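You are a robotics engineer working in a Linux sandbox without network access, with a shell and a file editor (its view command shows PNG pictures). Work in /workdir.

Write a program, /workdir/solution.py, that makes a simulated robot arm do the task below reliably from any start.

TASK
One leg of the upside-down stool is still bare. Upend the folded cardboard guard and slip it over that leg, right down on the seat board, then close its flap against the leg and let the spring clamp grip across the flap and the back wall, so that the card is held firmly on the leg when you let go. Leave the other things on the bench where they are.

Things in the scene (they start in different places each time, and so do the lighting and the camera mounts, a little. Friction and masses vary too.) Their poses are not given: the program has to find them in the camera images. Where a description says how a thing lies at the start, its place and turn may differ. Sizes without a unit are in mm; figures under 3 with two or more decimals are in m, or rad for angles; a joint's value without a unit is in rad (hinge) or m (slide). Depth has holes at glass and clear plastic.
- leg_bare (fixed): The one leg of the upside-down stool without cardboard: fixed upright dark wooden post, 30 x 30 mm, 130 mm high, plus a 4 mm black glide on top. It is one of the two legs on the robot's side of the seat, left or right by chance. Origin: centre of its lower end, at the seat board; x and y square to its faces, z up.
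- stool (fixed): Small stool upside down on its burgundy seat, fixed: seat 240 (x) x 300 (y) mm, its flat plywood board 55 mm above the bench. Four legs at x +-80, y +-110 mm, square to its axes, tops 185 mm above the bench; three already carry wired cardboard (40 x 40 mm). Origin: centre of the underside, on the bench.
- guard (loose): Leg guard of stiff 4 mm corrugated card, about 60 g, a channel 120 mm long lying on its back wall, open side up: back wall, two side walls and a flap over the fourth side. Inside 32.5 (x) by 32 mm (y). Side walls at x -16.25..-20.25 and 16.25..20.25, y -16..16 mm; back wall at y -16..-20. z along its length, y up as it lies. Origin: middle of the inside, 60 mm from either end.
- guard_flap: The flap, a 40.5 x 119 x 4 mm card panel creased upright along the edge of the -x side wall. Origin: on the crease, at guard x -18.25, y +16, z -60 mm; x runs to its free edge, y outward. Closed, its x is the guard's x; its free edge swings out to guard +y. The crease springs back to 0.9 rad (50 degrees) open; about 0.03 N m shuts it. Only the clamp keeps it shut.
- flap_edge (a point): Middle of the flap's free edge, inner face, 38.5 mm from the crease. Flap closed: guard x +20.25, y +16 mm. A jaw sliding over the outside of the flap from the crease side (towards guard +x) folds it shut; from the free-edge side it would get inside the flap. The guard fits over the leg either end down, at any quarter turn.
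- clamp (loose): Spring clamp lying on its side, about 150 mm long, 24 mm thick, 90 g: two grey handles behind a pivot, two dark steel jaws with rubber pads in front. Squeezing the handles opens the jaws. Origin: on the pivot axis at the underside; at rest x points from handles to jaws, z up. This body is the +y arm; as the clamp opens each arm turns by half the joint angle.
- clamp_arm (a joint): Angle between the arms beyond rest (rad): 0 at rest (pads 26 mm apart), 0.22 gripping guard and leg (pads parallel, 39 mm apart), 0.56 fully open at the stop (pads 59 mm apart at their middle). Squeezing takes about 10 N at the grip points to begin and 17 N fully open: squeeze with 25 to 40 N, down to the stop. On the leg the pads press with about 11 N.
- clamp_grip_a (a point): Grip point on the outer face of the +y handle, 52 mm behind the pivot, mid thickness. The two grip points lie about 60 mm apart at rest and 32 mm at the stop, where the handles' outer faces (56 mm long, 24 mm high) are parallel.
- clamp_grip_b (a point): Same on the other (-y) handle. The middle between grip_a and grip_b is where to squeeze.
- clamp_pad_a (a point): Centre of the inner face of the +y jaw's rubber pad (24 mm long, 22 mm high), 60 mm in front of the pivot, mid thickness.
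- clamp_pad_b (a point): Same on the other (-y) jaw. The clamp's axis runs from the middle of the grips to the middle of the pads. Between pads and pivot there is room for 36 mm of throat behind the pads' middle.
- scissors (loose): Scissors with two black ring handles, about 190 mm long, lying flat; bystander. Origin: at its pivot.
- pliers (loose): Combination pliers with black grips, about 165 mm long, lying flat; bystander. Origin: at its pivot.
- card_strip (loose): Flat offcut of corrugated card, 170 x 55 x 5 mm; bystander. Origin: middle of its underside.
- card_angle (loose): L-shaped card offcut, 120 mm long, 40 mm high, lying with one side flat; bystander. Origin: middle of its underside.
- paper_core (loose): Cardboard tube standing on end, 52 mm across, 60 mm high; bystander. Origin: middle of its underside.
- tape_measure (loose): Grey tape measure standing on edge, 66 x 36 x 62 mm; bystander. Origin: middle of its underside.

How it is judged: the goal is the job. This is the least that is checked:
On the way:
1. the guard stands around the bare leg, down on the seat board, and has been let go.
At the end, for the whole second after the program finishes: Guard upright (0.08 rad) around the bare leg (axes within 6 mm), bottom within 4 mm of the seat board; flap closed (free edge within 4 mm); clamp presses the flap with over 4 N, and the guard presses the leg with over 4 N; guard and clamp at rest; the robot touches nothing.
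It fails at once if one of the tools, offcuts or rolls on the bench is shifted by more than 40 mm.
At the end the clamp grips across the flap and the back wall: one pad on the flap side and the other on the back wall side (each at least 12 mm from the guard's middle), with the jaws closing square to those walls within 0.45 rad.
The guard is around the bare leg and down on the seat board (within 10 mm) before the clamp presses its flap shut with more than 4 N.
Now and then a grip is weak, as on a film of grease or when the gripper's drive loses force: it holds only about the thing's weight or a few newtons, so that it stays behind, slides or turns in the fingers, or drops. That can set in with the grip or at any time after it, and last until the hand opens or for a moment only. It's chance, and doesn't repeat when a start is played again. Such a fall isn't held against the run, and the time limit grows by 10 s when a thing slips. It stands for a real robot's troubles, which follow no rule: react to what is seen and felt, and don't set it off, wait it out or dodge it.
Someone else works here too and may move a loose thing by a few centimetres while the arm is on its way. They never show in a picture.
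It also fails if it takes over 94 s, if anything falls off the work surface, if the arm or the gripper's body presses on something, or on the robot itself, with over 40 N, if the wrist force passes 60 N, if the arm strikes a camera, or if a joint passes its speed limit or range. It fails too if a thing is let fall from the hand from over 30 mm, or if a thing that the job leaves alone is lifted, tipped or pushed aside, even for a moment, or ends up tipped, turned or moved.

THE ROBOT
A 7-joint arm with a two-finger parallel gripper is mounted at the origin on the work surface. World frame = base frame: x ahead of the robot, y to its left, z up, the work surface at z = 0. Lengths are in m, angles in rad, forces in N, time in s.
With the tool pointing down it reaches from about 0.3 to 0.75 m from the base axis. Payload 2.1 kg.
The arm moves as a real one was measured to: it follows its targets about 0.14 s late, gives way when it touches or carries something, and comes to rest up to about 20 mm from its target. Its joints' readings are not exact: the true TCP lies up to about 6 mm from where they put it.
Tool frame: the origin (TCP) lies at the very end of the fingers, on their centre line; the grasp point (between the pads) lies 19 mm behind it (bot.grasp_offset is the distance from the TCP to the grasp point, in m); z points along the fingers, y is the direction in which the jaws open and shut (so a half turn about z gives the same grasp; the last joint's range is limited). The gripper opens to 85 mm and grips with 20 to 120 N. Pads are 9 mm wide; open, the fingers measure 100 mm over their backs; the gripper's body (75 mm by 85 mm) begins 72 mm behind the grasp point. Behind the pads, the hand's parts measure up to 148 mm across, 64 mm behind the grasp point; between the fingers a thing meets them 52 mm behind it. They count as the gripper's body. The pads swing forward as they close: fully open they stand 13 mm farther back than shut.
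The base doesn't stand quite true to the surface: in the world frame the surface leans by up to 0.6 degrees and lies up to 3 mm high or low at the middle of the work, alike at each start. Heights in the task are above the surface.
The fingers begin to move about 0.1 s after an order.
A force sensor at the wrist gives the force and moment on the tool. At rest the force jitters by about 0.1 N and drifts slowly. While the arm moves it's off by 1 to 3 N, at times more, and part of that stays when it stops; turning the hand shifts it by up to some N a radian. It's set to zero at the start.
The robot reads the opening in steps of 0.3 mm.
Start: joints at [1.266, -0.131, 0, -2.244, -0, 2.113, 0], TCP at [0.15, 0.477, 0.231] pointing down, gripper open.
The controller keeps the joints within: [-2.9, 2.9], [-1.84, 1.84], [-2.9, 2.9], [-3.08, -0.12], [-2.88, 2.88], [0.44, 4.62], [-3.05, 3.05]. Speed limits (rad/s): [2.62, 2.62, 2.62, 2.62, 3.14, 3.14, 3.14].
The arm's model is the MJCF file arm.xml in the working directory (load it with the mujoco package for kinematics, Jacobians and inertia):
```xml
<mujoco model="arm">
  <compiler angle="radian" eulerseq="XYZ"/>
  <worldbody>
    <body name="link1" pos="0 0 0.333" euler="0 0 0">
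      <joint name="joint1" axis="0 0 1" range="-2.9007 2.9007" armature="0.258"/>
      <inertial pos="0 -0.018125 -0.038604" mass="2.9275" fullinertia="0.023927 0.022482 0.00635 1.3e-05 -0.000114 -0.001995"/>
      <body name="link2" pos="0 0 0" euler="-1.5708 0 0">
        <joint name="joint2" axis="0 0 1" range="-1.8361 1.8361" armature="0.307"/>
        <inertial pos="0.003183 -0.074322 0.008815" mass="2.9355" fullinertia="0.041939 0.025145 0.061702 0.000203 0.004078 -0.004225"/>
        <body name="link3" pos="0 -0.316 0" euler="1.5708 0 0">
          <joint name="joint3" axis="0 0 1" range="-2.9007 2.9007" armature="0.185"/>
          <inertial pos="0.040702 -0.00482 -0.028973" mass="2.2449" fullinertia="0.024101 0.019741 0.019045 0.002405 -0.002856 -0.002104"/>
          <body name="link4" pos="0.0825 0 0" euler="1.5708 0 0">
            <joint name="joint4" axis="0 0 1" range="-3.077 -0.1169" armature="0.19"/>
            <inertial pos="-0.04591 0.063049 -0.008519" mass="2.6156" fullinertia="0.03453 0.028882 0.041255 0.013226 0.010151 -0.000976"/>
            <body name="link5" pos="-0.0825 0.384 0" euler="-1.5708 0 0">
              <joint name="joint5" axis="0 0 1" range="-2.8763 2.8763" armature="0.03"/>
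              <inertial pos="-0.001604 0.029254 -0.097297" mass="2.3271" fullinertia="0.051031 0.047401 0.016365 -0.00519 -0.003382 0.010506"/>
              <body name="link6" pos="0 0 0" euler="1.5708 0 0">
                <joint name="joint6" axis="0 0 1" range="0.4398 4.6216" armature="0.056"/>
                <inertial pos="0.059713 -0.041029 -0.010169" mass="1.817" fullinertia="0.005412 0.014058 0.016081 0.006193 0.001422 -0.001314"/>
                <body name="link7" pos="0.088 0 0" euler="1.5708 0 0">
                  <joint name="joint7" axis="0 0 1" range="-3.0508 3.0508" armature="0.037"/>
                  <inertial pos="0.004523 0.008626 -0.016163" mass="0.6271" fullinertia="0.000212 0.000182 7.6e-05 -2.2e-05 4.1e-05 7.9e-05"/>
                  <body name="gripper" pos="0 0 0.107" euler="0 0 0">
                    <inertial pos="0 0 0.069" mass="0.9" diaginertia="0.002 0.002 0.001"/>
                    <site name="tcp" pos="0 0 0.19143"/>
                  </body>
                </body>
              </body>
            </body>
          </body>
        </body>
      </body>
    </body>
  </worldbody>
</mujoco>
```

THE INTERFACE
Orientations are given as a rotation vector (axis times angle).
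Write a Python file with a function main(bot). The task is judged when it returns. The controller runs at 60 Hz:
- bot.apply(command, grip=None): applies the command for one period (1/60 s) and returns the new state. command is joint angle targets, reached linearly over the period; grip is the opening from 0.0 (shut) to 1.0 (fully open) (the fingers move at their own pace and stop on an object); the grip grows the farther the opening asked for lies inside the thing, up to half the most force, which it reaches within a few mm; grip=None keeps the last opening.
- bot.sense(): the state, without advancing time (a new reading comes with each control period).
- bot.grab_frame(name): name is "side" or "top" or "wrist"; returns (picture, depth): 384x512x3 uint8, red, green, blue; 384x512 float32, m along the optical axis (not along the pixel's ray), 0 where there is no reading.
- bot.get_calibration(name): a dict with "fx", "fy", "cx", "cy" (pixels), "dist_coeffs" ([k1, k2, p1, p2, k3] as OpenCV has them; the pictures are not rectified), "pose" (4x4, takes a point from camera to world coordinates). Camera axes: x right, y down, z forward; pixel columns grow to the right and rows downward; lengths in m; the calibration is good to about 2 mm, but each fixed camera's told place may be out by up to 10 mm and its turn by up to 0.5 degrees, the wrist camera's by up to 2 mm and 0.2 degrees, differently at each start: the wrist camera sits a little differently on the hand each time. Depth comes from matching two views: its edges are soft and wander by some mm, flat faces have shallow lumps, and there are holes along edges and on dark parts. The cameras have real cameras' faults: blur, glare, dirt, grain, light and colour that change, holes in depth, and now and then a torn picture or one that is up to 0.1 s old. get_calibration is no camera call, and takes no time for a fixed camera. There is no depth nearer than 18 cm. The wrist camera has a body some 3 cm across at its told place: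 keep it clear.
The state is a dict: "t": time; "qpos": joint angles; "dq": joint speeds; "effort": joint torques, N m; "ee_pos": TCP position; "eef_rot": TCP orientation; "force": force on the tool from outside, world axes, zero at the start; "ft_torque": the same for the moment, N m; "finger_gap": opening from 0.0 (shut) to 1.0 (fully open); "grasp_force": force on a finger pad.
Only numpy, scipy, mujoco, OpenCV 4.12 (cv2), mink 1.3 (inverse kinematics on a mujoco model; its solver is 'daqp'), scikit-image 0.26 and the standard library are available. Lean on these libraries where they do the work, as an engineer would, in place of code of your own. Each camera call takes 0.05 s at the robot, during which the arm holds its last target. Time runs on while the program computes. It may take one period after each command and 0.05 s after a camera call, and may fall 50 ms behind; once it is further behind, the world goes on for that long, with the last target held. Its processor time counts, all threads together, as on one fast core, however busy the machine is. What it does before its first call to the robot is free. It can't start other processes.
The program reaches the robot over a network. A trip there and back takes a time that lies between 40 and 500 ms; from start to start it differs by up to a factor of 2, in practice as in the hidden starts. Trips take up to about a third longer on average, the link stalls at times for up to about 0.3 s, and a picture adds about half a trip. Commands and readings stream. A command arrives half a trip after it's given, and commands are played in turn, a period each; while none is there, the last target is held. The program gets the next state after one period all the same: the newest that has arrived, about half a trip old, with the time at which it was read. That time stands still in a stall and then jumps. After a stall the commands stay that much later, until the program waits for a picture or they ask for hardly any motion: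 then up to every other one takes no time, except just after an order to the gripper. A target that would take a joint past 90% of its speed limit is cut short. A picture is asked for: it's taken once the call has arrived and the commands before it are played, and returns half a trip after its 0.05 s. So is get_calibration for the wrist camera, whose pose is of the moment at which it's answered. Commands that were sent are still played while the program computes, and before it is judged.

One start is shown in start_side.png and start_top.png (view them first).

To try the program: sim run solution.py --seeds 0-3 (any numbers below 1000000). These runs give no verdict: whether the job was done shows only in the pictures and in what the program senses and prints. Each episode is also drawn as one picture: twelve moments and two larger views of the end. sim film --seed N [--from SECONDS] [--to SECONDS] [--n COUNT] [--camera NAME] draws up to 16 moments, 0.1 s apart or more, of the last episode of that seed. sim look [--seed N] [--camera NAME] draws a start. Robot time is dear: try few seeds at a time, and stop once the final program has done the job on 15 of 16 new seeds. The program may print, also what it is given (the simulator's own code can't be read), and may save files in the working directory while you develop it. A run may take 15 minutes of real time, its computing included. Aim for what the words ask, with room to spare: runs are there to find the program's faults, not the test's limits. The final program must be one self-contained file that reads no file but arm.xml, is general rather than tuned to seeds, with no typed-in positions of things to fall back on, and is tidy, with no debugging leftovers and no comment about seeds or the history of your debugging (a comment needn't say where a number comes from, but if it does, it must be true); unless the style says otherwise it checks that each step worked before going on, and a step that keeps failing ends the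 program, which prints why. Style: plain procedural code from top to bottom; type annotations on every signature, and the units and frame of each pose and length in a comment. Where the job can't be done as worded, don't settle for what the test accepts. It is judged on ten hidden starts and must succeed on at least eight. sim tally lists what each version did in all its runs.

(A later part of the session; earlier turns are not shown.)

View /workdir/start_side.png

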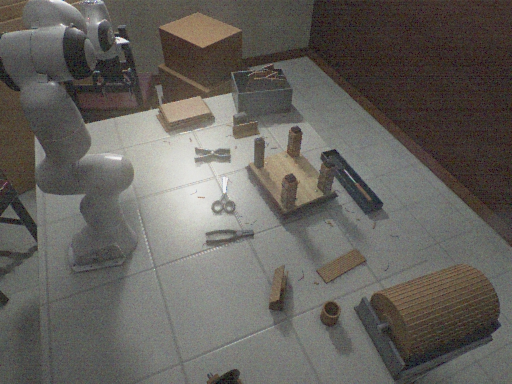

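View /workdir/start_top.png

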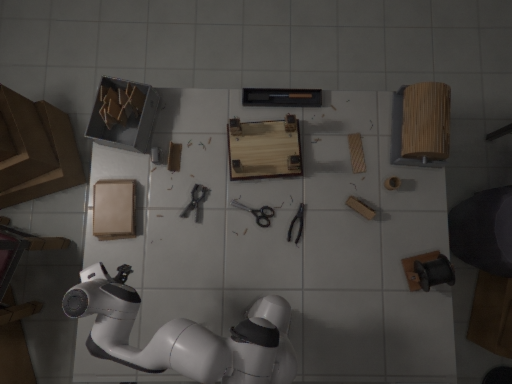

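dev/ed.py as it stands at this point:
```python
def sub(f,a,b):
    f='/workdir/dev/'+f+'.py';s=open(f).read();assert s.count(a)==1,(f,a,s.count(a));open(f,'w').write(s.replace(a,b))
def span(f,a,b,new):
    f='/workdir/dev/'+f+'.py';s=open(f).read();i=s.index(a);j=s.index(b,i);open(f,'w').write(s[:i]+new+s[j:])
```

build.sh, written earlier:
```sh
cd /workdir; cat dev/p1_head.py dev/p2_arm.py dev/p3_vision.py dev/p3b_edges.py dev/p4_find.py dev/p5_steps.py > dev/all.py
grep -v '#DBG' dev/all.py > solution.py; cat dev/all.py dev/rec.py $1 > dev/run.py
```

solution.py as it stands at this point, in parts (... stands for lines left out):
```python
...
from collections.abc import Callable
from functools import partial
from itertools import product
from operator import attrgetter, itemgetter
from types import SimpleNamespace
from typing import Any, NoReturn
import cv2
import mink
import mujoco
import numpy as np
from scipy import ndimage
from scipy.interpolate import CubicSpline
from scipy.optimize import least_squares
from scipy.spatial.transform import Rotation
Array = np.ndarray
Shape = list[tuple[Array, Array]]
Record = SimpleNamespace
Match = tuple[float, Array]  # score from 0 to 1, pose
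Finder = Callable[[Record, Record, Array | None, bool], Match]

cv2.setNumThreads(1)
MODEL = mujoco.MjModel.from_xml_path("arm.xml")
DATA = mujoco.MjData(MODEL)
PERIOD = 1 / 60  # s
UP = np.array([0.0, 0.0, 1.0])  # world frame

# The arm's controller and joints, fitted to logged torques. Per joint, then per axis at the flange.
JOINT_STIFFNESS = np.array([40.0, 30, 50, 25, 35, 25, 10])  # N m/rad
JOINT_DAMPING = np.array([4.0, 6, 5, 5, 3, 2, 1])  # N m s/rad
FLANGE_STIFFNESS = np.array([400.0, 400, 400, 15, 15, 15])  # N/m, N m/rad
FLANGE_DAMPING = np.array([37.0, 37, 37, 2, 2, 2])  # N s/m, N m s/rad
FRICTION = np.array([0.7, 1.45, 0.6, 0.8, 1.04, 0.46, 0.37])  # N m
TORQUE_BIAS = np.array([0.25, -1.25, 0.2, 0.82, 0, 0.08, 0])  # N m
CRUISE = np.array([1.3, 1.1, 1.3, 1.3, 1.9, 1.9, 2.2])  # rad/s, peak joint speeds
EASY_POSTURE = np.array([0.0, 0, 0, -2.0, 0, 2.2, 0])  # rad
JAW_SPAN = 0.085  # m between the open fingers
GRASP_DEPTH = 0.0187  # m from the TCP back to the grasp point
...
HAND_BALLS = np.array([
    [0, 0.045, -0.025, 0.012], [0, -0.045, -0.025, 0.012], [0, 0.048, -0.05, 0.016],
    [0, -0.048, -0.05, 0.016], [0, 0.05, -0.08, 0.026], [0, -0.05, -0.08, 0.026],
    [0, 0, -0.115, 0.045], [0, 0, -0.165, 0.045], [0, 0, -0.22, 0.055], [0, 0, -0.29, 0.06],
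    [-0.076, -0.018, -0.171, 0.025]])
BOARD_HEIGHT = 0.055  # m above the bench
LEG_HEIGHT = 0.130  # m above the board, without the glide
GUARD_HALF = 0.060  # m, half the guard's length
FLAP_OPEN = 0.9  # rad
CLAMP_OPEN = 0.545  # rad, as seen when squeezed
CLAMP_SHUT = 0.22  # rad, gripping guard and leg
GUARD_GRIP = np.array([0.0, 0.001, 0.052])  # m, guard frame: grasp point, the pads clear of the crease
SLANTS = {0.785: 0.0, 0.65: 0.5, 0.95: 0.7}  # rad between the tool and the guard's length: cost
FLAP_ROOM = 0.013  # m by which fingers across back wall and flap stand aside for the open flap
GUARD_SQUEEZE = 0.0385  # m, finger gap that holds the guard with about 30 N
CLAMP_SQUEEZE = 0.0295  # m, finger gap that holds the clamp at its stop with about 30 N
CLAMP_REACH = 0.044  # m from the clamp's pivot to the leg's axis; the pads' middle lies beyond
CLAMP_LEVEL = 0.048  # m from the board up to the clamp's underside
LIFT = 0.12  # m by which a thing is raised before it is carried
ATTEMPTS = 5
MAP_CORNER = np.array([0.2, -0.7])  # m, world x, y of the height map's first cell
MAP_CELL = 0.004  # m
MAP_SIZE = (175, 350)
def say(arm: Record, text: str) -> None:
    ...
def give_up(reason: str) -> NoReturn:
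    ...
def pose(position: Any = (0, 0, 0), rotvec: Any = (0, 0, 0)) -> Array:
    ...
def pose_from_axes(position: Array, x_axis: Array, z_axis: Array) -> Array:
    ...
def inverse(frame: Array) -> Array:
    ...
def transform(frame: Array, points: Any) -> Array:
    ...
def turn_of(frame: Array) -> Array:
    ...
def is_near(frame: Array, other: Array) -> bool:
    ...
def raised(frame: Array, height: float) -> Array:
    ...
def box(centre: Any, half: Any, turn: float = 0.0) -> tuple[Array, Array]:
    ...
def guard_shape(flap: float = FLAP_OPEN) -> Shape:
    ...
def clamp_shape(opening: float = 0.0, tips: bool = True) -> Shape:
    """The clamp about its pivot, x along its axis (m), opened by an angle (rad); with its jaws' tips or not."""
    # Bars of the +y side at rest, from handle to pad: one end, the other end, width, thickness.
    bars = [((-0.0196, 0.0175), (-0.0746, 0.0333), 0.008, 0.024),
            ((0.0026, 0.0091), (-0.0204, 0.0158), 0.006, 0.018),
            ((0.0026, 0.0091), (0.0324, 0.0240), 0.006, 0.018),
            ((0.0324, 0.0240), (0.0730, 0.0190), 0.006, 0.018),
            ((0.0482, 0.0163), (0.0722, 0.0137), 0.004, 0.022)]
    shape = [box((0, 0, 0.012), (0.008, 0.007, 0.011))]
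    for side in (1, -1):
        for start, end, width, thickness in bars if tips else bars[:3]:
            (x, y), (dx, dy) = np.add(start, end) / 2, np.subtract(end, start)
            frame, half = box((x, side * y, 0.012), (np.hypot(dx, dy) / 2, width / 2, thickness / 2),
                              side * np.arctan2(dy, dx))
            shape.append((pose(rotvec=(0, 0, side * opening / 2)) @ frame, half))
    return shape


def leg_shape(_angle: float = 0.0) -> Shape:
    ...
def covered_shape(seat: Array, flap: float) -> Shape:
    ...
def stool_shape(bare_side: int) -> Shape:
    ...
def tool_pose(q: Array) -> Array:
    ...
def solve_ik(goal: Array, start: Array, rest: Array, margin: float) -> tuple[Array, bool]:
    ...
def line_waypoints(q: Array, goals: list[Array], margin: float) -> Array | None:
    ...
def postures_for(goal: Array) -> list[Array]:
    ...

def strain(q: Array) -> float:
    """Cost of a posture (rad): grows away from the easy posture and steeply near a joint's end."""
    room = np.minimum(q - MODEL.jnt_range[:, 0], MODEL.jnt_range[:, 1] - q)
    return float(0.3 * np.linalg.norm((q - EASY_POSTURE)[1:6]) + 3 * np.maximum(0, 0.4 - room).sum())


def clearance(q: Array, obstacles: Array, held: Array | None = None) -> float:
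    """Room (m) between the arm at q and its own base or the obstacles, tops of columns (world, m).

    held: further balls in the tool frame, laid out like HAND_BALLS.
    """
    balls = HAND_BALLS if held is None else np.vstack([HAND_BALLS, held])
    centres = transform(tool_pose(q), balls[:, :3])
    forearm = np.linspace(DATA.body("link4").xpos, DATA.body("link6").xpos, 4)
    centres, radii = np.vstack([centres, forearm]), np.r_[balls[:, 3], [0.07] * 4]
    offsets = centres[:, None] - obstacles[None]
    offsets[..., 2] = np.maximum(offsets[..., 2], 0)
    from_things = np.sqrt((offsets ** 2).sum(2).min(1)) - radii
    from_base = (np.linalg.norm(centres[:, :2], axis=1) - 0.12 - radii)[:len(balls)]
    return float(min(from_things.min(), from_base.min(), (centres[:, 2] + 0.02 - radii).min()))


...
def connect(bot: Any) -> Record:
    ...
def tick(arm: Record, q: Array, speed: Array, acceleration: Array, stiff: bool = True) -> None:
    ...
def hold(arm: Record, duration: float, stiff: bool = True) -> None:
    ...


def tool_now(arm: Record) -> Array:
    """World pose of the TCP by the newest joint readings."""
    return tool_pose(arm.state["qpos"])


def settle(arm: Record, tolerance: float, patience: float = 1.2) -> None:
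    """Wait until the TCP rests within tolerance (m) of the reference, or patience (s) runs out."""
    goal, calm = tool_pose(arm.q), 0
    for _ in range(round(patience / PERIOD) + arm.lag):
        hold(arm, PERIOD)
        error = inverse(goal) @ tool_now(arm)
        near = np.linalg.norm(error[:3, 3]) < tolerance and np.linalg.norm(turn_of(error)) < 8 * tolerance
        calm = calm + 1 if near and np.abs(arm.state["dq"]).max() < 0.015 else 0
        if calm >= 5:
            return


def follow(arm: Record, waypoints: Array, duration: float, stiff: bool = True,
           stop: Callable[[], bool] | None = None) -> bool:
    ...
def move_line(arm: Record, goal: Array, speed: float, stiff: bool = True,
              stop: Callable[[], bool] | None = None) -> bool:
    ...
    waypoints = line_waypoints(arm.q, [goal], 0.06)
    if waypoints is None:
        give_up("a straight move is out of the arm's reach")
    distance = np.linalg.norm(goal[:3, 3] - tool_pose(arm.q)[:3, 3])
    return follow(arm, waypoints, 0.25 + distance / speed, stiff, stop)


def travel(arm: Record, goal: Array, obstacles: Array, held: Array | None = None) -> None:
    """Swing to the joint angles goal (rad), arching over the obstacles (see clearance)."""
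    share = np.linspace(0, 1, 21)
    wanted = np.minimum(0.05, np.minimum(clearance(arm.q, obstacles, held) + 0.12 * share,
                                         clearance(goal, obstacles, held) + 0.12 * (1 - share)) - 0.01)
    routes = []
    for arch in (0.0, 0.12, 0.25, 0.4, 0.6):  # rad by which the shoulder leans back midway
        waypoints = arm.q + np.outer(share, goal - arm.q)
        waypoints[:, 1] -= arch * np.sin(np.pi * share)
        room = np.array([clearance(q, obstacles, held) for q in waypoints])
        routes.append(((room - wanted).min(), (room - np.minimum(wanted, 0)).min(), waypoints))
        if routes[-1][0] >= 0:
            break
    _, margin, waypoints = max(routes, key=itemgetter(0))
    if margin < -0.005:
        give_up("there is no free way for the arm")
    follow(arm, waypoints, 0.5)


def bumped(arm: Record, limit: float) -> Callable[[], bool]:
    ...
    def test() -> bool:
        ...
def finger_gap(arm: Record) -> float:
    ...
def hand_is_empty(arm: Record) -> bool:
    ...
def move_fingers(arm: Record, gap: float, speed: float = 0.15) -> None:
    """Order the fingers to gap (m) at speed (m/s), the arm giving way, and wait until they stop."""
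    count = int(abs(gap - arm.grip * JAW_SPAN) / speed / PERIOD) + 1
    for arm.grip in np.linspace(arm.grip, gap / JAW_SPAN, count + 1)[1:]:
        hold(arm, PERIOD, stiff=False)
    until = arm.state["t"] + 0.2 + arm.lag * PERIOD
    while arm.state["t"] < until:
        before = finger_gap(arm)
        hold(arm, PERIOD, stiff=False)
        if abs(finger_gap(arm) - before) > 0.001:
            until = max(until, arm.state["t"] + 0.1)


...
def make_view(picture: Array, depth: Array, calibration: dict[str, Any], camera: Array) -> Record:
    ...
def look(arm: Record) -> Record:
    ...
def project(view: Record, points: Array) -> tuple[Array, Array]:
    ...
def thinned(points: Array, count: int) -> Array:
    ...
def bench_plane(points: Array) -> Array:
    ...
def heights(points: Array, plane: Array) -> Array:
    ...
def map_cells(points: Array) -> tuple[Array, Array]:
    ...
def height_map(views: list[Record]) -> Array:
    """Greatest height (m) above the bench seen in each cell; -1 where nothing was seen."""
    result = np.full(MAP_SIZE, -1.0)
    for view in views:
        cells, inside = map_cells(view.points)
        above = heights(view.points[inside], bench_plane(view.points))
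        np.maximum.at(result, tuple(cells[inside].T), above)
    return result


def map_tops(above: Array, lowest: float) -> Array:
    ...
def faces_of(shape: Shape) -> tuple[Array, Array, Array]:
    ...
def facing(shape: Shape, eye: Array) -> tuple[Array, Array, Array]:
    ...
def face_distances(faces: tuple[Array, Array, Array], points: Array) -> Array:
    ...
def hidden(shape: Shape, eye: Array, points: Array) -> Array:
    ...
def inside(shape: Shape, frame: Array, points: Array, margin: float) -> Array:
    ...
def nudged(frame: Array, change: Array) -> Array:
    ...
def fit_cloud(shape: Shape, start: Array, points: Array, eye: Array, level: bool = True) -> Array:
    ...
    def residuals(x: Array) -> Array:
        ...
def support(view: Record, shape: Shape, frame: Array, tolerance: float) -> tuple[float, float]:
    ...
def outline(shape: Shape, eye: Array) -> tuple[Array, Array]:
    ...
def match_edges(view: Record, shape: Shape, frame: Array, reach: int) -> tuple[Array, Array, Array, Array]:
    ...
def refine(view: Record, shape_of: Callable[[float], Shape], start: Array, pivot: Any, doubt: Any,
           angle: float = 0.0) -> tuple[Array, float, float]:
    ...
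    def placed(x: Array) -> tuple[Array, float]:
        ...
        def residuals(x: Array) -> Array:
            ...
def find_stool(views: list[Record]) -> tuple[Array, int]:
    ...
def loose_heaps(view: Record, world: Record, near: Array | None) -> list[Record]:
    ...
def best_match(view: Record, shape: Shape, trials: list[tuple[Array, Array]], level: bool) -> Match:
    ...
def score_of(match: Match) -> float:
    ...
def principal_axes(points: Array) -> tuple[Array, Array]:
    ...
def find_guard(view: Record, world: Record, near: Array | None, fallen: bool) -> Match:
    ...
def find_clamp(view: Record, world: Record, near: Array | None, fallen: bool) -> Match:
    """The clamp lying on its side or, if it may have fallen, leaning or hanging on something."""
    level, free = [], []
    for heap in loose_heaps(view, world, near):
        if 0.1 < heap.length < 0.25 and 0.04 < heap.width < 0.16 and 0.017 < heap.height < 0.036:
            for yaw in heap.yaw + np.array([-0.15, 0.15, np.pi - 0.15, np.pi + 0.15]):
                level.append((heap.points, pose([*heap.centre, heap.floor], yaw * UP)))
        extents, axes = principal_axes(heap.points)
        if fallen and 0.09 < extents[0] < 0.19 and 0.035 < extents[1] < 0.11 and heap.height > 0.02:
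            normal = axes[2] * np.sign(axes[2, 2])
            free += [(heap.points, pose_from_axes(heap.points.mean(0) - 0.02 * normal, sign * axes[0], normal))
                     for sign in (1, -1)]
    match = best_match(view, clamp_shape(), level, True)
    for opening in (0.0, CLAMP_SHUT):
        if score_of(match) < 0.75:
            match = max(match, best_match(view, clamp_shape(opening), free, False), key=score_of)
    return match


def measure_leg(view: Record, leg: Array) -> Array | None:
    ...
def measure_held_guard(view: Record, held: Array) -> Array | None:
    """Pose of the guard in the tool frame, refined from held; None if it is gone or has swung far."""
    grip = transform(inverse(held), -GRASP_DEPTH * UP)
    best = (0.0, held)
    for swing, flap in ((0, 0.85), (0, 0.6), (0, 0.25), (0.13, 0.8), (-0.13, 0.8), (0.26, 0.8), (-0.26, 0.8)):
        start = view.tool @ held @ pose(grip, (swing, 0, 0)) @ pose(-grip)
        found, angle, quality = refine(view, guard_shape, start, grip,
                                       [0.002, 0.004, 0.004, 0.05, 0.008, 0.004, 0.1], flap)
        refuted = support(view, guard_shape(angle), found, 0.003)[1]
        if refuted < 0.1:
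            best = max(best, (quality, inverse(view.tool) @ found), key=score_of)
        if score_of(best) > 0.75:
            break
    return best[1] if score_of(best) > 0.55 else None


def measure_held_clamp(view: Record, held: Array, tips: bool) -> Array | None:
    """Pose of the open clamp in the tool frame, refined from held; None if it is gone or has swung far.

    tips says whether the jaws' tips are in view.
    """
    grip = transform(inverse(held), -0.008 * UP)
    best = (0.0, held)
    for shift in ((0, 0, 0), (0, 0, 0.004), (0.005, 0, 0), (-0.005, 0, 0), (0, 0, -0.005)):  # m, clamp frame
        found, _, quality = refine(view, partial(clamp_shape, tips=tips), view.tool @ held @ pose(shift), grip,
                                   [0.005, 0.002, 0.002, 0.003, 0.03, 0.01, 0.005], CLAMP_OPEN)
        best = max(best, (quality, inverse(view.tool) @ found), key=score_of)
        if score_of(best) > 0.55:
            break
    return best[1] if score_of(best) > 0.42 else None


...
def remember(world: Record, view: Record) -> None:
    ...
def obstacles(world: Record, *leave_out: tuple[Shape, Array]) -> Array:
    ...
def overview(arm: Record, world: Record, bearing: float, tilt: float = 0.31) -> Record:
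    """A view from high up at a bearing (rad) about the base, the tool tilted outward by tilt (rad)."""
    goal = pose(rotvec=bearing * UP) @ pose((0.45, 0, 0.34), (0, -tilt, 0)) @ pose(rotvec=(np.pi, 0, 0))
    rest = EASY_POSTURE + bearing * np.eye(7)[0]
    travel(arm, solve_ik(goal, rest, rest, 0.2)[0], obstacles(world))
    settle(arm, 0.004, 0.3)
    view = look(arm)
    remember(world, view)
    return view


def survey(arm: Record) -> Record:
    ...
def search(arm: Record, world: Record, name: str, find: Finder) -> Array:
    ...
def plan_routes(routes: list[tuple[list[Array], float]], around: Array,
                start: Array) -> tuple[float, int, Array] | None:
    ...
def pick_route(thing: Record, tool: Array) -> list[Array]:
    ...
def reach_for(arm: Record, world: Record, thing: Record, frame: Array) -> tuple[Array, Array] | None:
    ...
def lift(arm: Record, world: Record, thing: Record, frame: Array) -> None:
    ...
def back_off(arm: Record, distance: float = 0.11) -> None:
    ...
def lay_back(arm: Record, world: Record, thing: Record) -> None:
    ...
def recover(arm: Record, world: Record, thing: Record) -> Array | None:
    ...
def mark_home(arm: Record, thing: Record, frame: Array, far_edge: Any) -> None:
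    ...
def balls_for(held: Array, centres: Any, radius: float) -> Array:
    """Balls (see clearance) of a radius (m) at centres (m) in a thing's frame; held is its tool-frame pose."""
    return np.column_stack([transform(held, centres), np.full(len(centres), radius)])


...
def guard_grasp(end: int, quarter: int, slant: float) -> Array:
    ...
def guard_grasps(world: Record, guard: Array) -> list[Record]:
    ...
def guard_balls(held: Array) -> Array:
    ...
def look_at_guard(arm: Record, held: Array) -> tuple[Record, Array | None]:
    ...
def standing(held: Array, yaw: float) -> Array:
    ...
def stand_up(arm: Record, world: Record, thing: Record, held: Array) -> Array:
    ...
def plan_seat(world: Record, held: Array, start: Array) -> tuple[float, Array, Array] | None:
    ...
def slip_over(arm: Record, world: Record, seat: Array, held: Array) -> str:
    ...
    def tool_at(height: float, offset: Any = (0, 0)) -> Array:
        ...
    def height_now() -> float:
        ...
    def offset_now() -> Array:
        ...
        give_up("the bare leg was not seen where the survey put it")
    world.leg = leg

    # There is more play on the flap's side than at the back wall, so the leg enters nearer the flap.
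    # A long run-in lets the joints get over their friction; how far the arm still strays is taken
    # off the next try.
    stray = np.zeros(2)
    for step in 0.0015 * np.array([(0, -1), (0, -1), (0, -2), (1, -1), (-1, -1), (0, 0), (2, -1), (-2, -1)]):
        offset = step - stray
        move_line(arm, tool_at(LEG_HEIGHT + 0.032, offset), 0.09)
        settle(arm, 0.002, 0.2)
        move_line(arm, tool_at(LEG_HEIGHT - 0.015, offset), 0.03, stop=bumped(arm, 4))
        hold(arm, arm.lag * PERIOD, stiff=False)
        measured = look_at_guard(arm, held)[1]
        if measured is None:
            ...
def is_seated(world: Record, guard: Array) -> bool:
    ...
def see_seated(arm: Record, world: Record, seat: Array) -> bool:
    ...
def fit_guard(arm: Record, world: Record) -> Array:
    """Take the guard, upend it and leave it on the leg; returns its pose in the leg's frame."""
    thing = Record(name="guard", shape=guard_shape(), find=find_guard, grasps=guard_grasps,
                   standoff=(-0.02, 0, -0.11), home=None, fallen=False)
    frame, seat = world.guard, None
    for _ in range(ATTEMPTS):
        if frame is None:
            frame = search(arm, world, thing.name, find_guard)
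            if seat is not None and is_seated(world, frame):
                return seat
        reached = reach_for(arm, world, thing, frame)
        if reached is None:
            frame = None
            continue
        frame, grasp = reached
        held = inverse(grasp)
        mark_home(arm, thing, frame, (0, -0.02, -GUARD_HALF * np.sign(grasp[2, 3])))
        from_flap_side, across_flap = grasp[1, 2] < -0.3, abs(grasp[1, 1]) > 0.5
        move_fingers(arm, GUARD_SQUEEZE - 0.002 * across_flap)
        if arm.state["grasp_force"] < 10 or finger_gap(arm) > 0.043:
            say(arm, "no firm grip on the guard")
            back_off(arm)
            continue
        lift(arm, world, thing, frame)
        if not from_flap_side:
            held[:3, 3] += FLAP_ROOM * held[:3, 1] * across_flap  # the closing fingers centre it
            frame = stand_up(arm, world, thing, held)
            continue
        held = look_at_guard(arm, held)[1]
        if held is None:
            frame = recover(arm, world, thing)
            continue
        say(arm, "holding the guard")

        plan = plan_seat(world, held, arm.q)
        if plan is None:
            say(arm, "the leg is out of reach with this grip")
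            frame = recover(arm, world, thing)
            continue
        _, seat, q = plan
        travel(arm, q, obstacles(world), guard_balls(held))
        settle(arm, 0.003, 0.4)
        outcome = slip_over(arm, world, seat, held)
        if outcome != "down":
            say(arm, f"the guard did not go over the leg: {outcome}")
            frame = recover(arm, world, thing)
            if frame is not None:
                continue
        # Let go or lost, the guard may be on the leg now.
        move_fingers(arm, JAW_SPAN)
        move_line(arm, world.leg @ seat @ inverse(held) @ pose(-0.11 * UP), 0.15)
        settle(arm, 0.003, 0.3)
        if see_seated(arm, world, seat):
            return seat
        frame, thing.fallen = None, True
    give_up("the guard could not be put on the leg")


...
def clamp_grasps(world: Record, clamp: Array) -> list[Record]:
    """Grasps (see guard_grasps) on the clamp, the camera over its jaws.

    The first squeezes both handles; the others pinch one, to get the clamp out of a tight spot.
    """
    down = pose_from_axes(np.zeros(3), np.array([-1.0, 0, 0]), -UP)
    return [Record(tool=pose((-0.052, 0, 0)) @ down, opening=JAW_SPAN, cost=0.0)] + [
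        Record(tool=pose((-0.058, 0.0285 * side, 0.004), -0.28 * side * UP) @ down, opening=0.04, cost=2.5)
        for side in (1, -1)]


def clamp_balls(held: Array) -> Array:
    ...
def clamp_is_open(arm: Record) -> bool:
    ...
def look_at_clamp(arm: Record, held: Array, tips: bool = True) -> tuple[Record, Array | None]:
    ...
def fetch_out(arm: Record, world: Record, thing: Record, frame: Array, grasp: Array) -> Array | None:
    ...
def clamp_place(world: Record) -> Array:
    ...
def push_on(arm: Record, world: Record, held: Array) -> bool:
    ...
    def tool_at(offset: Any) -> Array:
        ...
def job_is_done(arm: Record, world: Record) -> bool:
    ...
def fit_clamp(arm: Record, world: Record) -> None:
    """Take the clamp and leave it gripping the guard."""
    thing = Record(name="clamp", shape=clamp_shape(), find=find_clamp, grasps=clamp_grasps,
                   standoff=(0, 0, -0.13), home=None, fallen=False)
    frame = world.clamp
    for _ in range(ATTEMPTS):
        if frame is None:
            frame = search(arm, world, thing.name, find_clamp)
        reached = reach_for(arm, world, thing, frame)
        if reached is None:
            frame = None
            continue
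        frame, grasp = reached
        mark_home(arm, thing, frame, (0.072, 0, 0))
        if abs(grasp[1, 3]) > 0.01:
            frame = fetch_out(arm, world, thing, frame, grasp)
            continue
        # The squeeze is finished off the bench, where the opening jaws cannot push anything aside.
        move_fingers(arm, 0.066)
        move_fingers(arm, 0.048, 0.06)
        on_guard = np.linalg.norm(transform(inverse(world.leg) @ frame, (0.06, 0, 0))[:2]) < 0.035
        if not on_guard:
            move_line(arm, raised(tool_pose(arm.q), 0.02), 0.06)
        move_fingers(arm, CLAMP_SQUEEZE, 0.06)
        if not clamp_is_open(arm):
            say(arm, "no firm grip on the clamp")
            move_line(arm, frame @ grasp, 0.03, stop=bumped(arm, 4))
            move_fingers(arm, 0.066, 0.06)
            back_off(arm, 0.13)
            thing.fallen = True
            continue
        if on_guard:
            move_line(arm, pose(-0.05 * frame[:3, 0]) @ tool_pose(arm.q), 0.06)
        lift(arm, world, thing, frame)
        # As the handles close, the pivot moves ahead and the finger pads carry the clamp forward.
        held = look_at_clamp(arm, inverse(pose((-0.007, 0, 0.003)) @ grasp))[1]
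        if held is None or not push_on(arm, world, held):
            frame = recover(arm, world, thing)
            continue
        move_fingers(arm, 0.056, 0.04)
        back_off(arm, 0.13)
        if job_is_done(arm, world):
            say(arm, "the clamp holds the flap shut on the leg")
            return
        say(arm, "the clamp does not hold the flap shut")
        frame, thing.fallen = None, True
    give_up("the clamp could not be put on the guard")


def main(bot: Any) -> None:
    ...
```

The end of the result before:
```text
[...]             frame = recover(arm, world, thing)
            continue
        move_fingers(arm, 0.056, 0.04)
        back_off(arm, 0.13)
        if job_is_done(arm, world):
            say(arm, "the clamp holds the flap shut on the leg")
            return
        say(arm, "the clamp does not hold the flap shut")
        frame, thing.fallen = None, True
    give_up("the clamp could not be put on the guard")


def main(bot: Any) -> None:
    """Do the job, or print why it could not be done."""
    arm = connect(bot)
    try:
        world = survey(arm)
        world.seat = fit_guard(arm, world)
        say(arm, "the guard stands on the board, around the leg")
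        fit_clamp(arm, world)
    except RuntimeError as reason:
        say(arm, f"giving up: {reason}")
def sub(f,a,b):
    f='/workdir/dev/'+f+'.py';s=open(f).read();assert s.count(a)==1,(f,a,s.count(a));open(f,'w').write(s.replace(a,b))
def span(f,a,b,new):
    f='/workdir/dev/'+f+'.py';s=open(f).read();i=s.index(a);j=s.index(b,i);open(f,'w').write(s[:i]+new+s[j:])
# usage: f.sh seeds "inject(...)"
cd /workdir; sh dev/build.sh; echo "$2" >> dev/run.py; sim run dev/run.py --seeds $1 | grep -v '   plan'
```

```bash
cd /workdir/dev; python - <<'E'
from ed import *
sub('p1_head','"""The clamp about its pivot, x along its axis (m), opened by an angle (rad); with its jaws\' tips or not."""','"""The clamp in its own frame (m), opened by an angle (rad), with or without its jaws\' tips."""')
sub('p1_head',"fitted to logged torques. Per joint, then per axis at the flange.","estimated from logged torques: per joint, or per axis at the flange.")
import re,glob
def anysub(a,b):
    hit=[f for f in ['p1_head','p2_arm','p3_vision','p3b_edges','p4_find','p5_steps'] if a in open(f+'.py').read()]
    assert len(hit)==1,(a,hit); sub(hit[0],a,b)
anysub('''            free += [(heap.points, pose_from_axes(heap.points.mean(0) - 0.02 * normal, sign * axes[0], normal))
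                     for sign in (1, -1)]''','''            origin = heap.points.mean(0) - 0.02 * normal
            free += [(heap.points, pose_from_axes(origin, sign * axes[0], normal)) for sign in (1, -1)]''')
anysub('''        found, _, quality = refine(view, partial(clamp_shape, tips=tips), view.tool @ held @ pose(shift), grip,
''','''        start = view.tool @ held @ pose(shift)
        found, _, quality = refine(view, partial(clamp_shape, tips=tips), start, grip,
''')
anysub('''"""Balls (see clearance) of a radius (m) at centres (m) in a thing's frame; held is its tool-frame pose."""''','''"""Balls (see clearance) at centres in a thing's frame (m); held is its pose in the tool frame."""''')
anysub('''        cells, inside = map_cells(view.points)
        above = heights(view.points[inside], bench_plane(view.points))
        np.maximum.at(result, tuple(cells[inside].T), above)''','''        cells, on_map = map_cells(view.points)
        above = heights(view.points[on_map], bench_plane(view.points))
        np.maximum.at(result, tuple(cells[on_map].T), above)''')
anysub('''def clearance(q: Array, obstacles: Array, held: Array | None = None) -> float:
    """Room (m) between the arm at q and its own base or the obstacles, tops of columns (world, m).''','''def clearance(q: Array, around: Array, held: Array | None = None) -> float:
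    """Room (m) between the arm at q (rad) and its own base or the tops of the columns around (world, m).''')
anysub("centres[:, None] - obstacles[None]","centres[:, None] - around[None]")
anysub('''def travel(arm: Record, goal: Array, obstacles: Array, held: Array | None = None) -> None:
    """Swing to the joint angles goal (rad), arching over the obstacles (see clearance)."""''','''def travel(arm: Record, goal: Array, around: Array, held: Array | None = None) -> None:
    """Swing to the joint angles goal (rad), arching over the obstacles around (see clearance)."""''')
anysub("clearance(arm.q, obstacles, held)","clearance(arm.q, around, held)")
anysub("clearance(goal, obstacles, held)","clearance(goal, around, held)")
anysub("clearance(q, obstacles, held)","clearance(q, around, held)")
anysub('''    for arm.grip in np.linspace(arm.grip, gap / JAW_SPAN, count + 1)[1:]:
''','''    for grip in np.linspace(arm.grip, gap / JAW_SPAN, count + 1)[1:]:
        arm.grip = grip
''')
anysub("patience: float = 1.2)","patience: float)")
anysub('''    for swing, flap in ((0, 0.85), (0, 0.6), (0, 0.25), (0.13, 0.8), (-0.13, 0.8), (0.26, 0.8), (-0.26, 0.8)):
''','''    guesses = ((0, 0.85), (0, 0.6), (0, 0.25), (0.13, 0.8), (-0.13, 0.8), (0.26, 0.8), (-0.26, 0.8))
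    for swing, flap in guesses:  # rad about the line between the pads, rad open
''')
anysub('''    for step in 0.0015 * np.array([(0, -1), (0, -1), (0, -2), (1, -1), (-1, -1), (0, 0), (2, -1), (-2, -1)]):
''','''    steps = 0.0015 * np.array([(0, -1), (0, -1), (0, -2), (1, -1), (-1, -1), (0, 0), (2, -1), (-2, -1)])
    for step in steps:  # m, guard frame
''')
anysub('''    return [Record(tool=pose((-0.052, 0, 0)) @ down, opening=JAW_SPAN, cost=0.0)] + [
        Record(tool=pose((-0.058, 0.0285 * side, 0.004), -0.28 * side * UP) @ down, opening=0.04, cost=2.5)
        for side in (1, -1)]''','''    squeeze = pose((-0.052, 0, 0))  # m, clamp frame, as are the pinches
    pinches = [pose((-0.058, 0.0285 * side, 0.004), -0.28 * side * UP) for side in (1, -1)]
    return ([Record(tool=squeeze @ down, opening=JAW_SPAN, cost=0.0)]
            + [Record(tool=pinch @ down, opening=0.04, cost=2.5) for pinch in pinches])''')
anysub("standoff=(-0.02, 0, -0.11), home=None, fallen=False)","standoff=(-0.02, 0, -0.11), home=None, fallen=False)  # m, tool frame")
anysub("standoff=(0, 0, -0.13), home=None, fallen=False)","standoff=(0, 0, -0.13), home=None, fallen=False)  # m, tool frame")
E
cd ..; sh dev/build.sh; awk 'length>110' solution.py; grep -n "settle(arm" solution.py | grep -v ", 0\.[0-9]*, " ; python -m pyflakes solution.py 2>&1 | head; python -c "import solution"; grep -n -i "seed\|DBG\|debug" solution.py
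```

```text
332:def settle(arm: Record, tolerance: float, patience: float) -> None:
```

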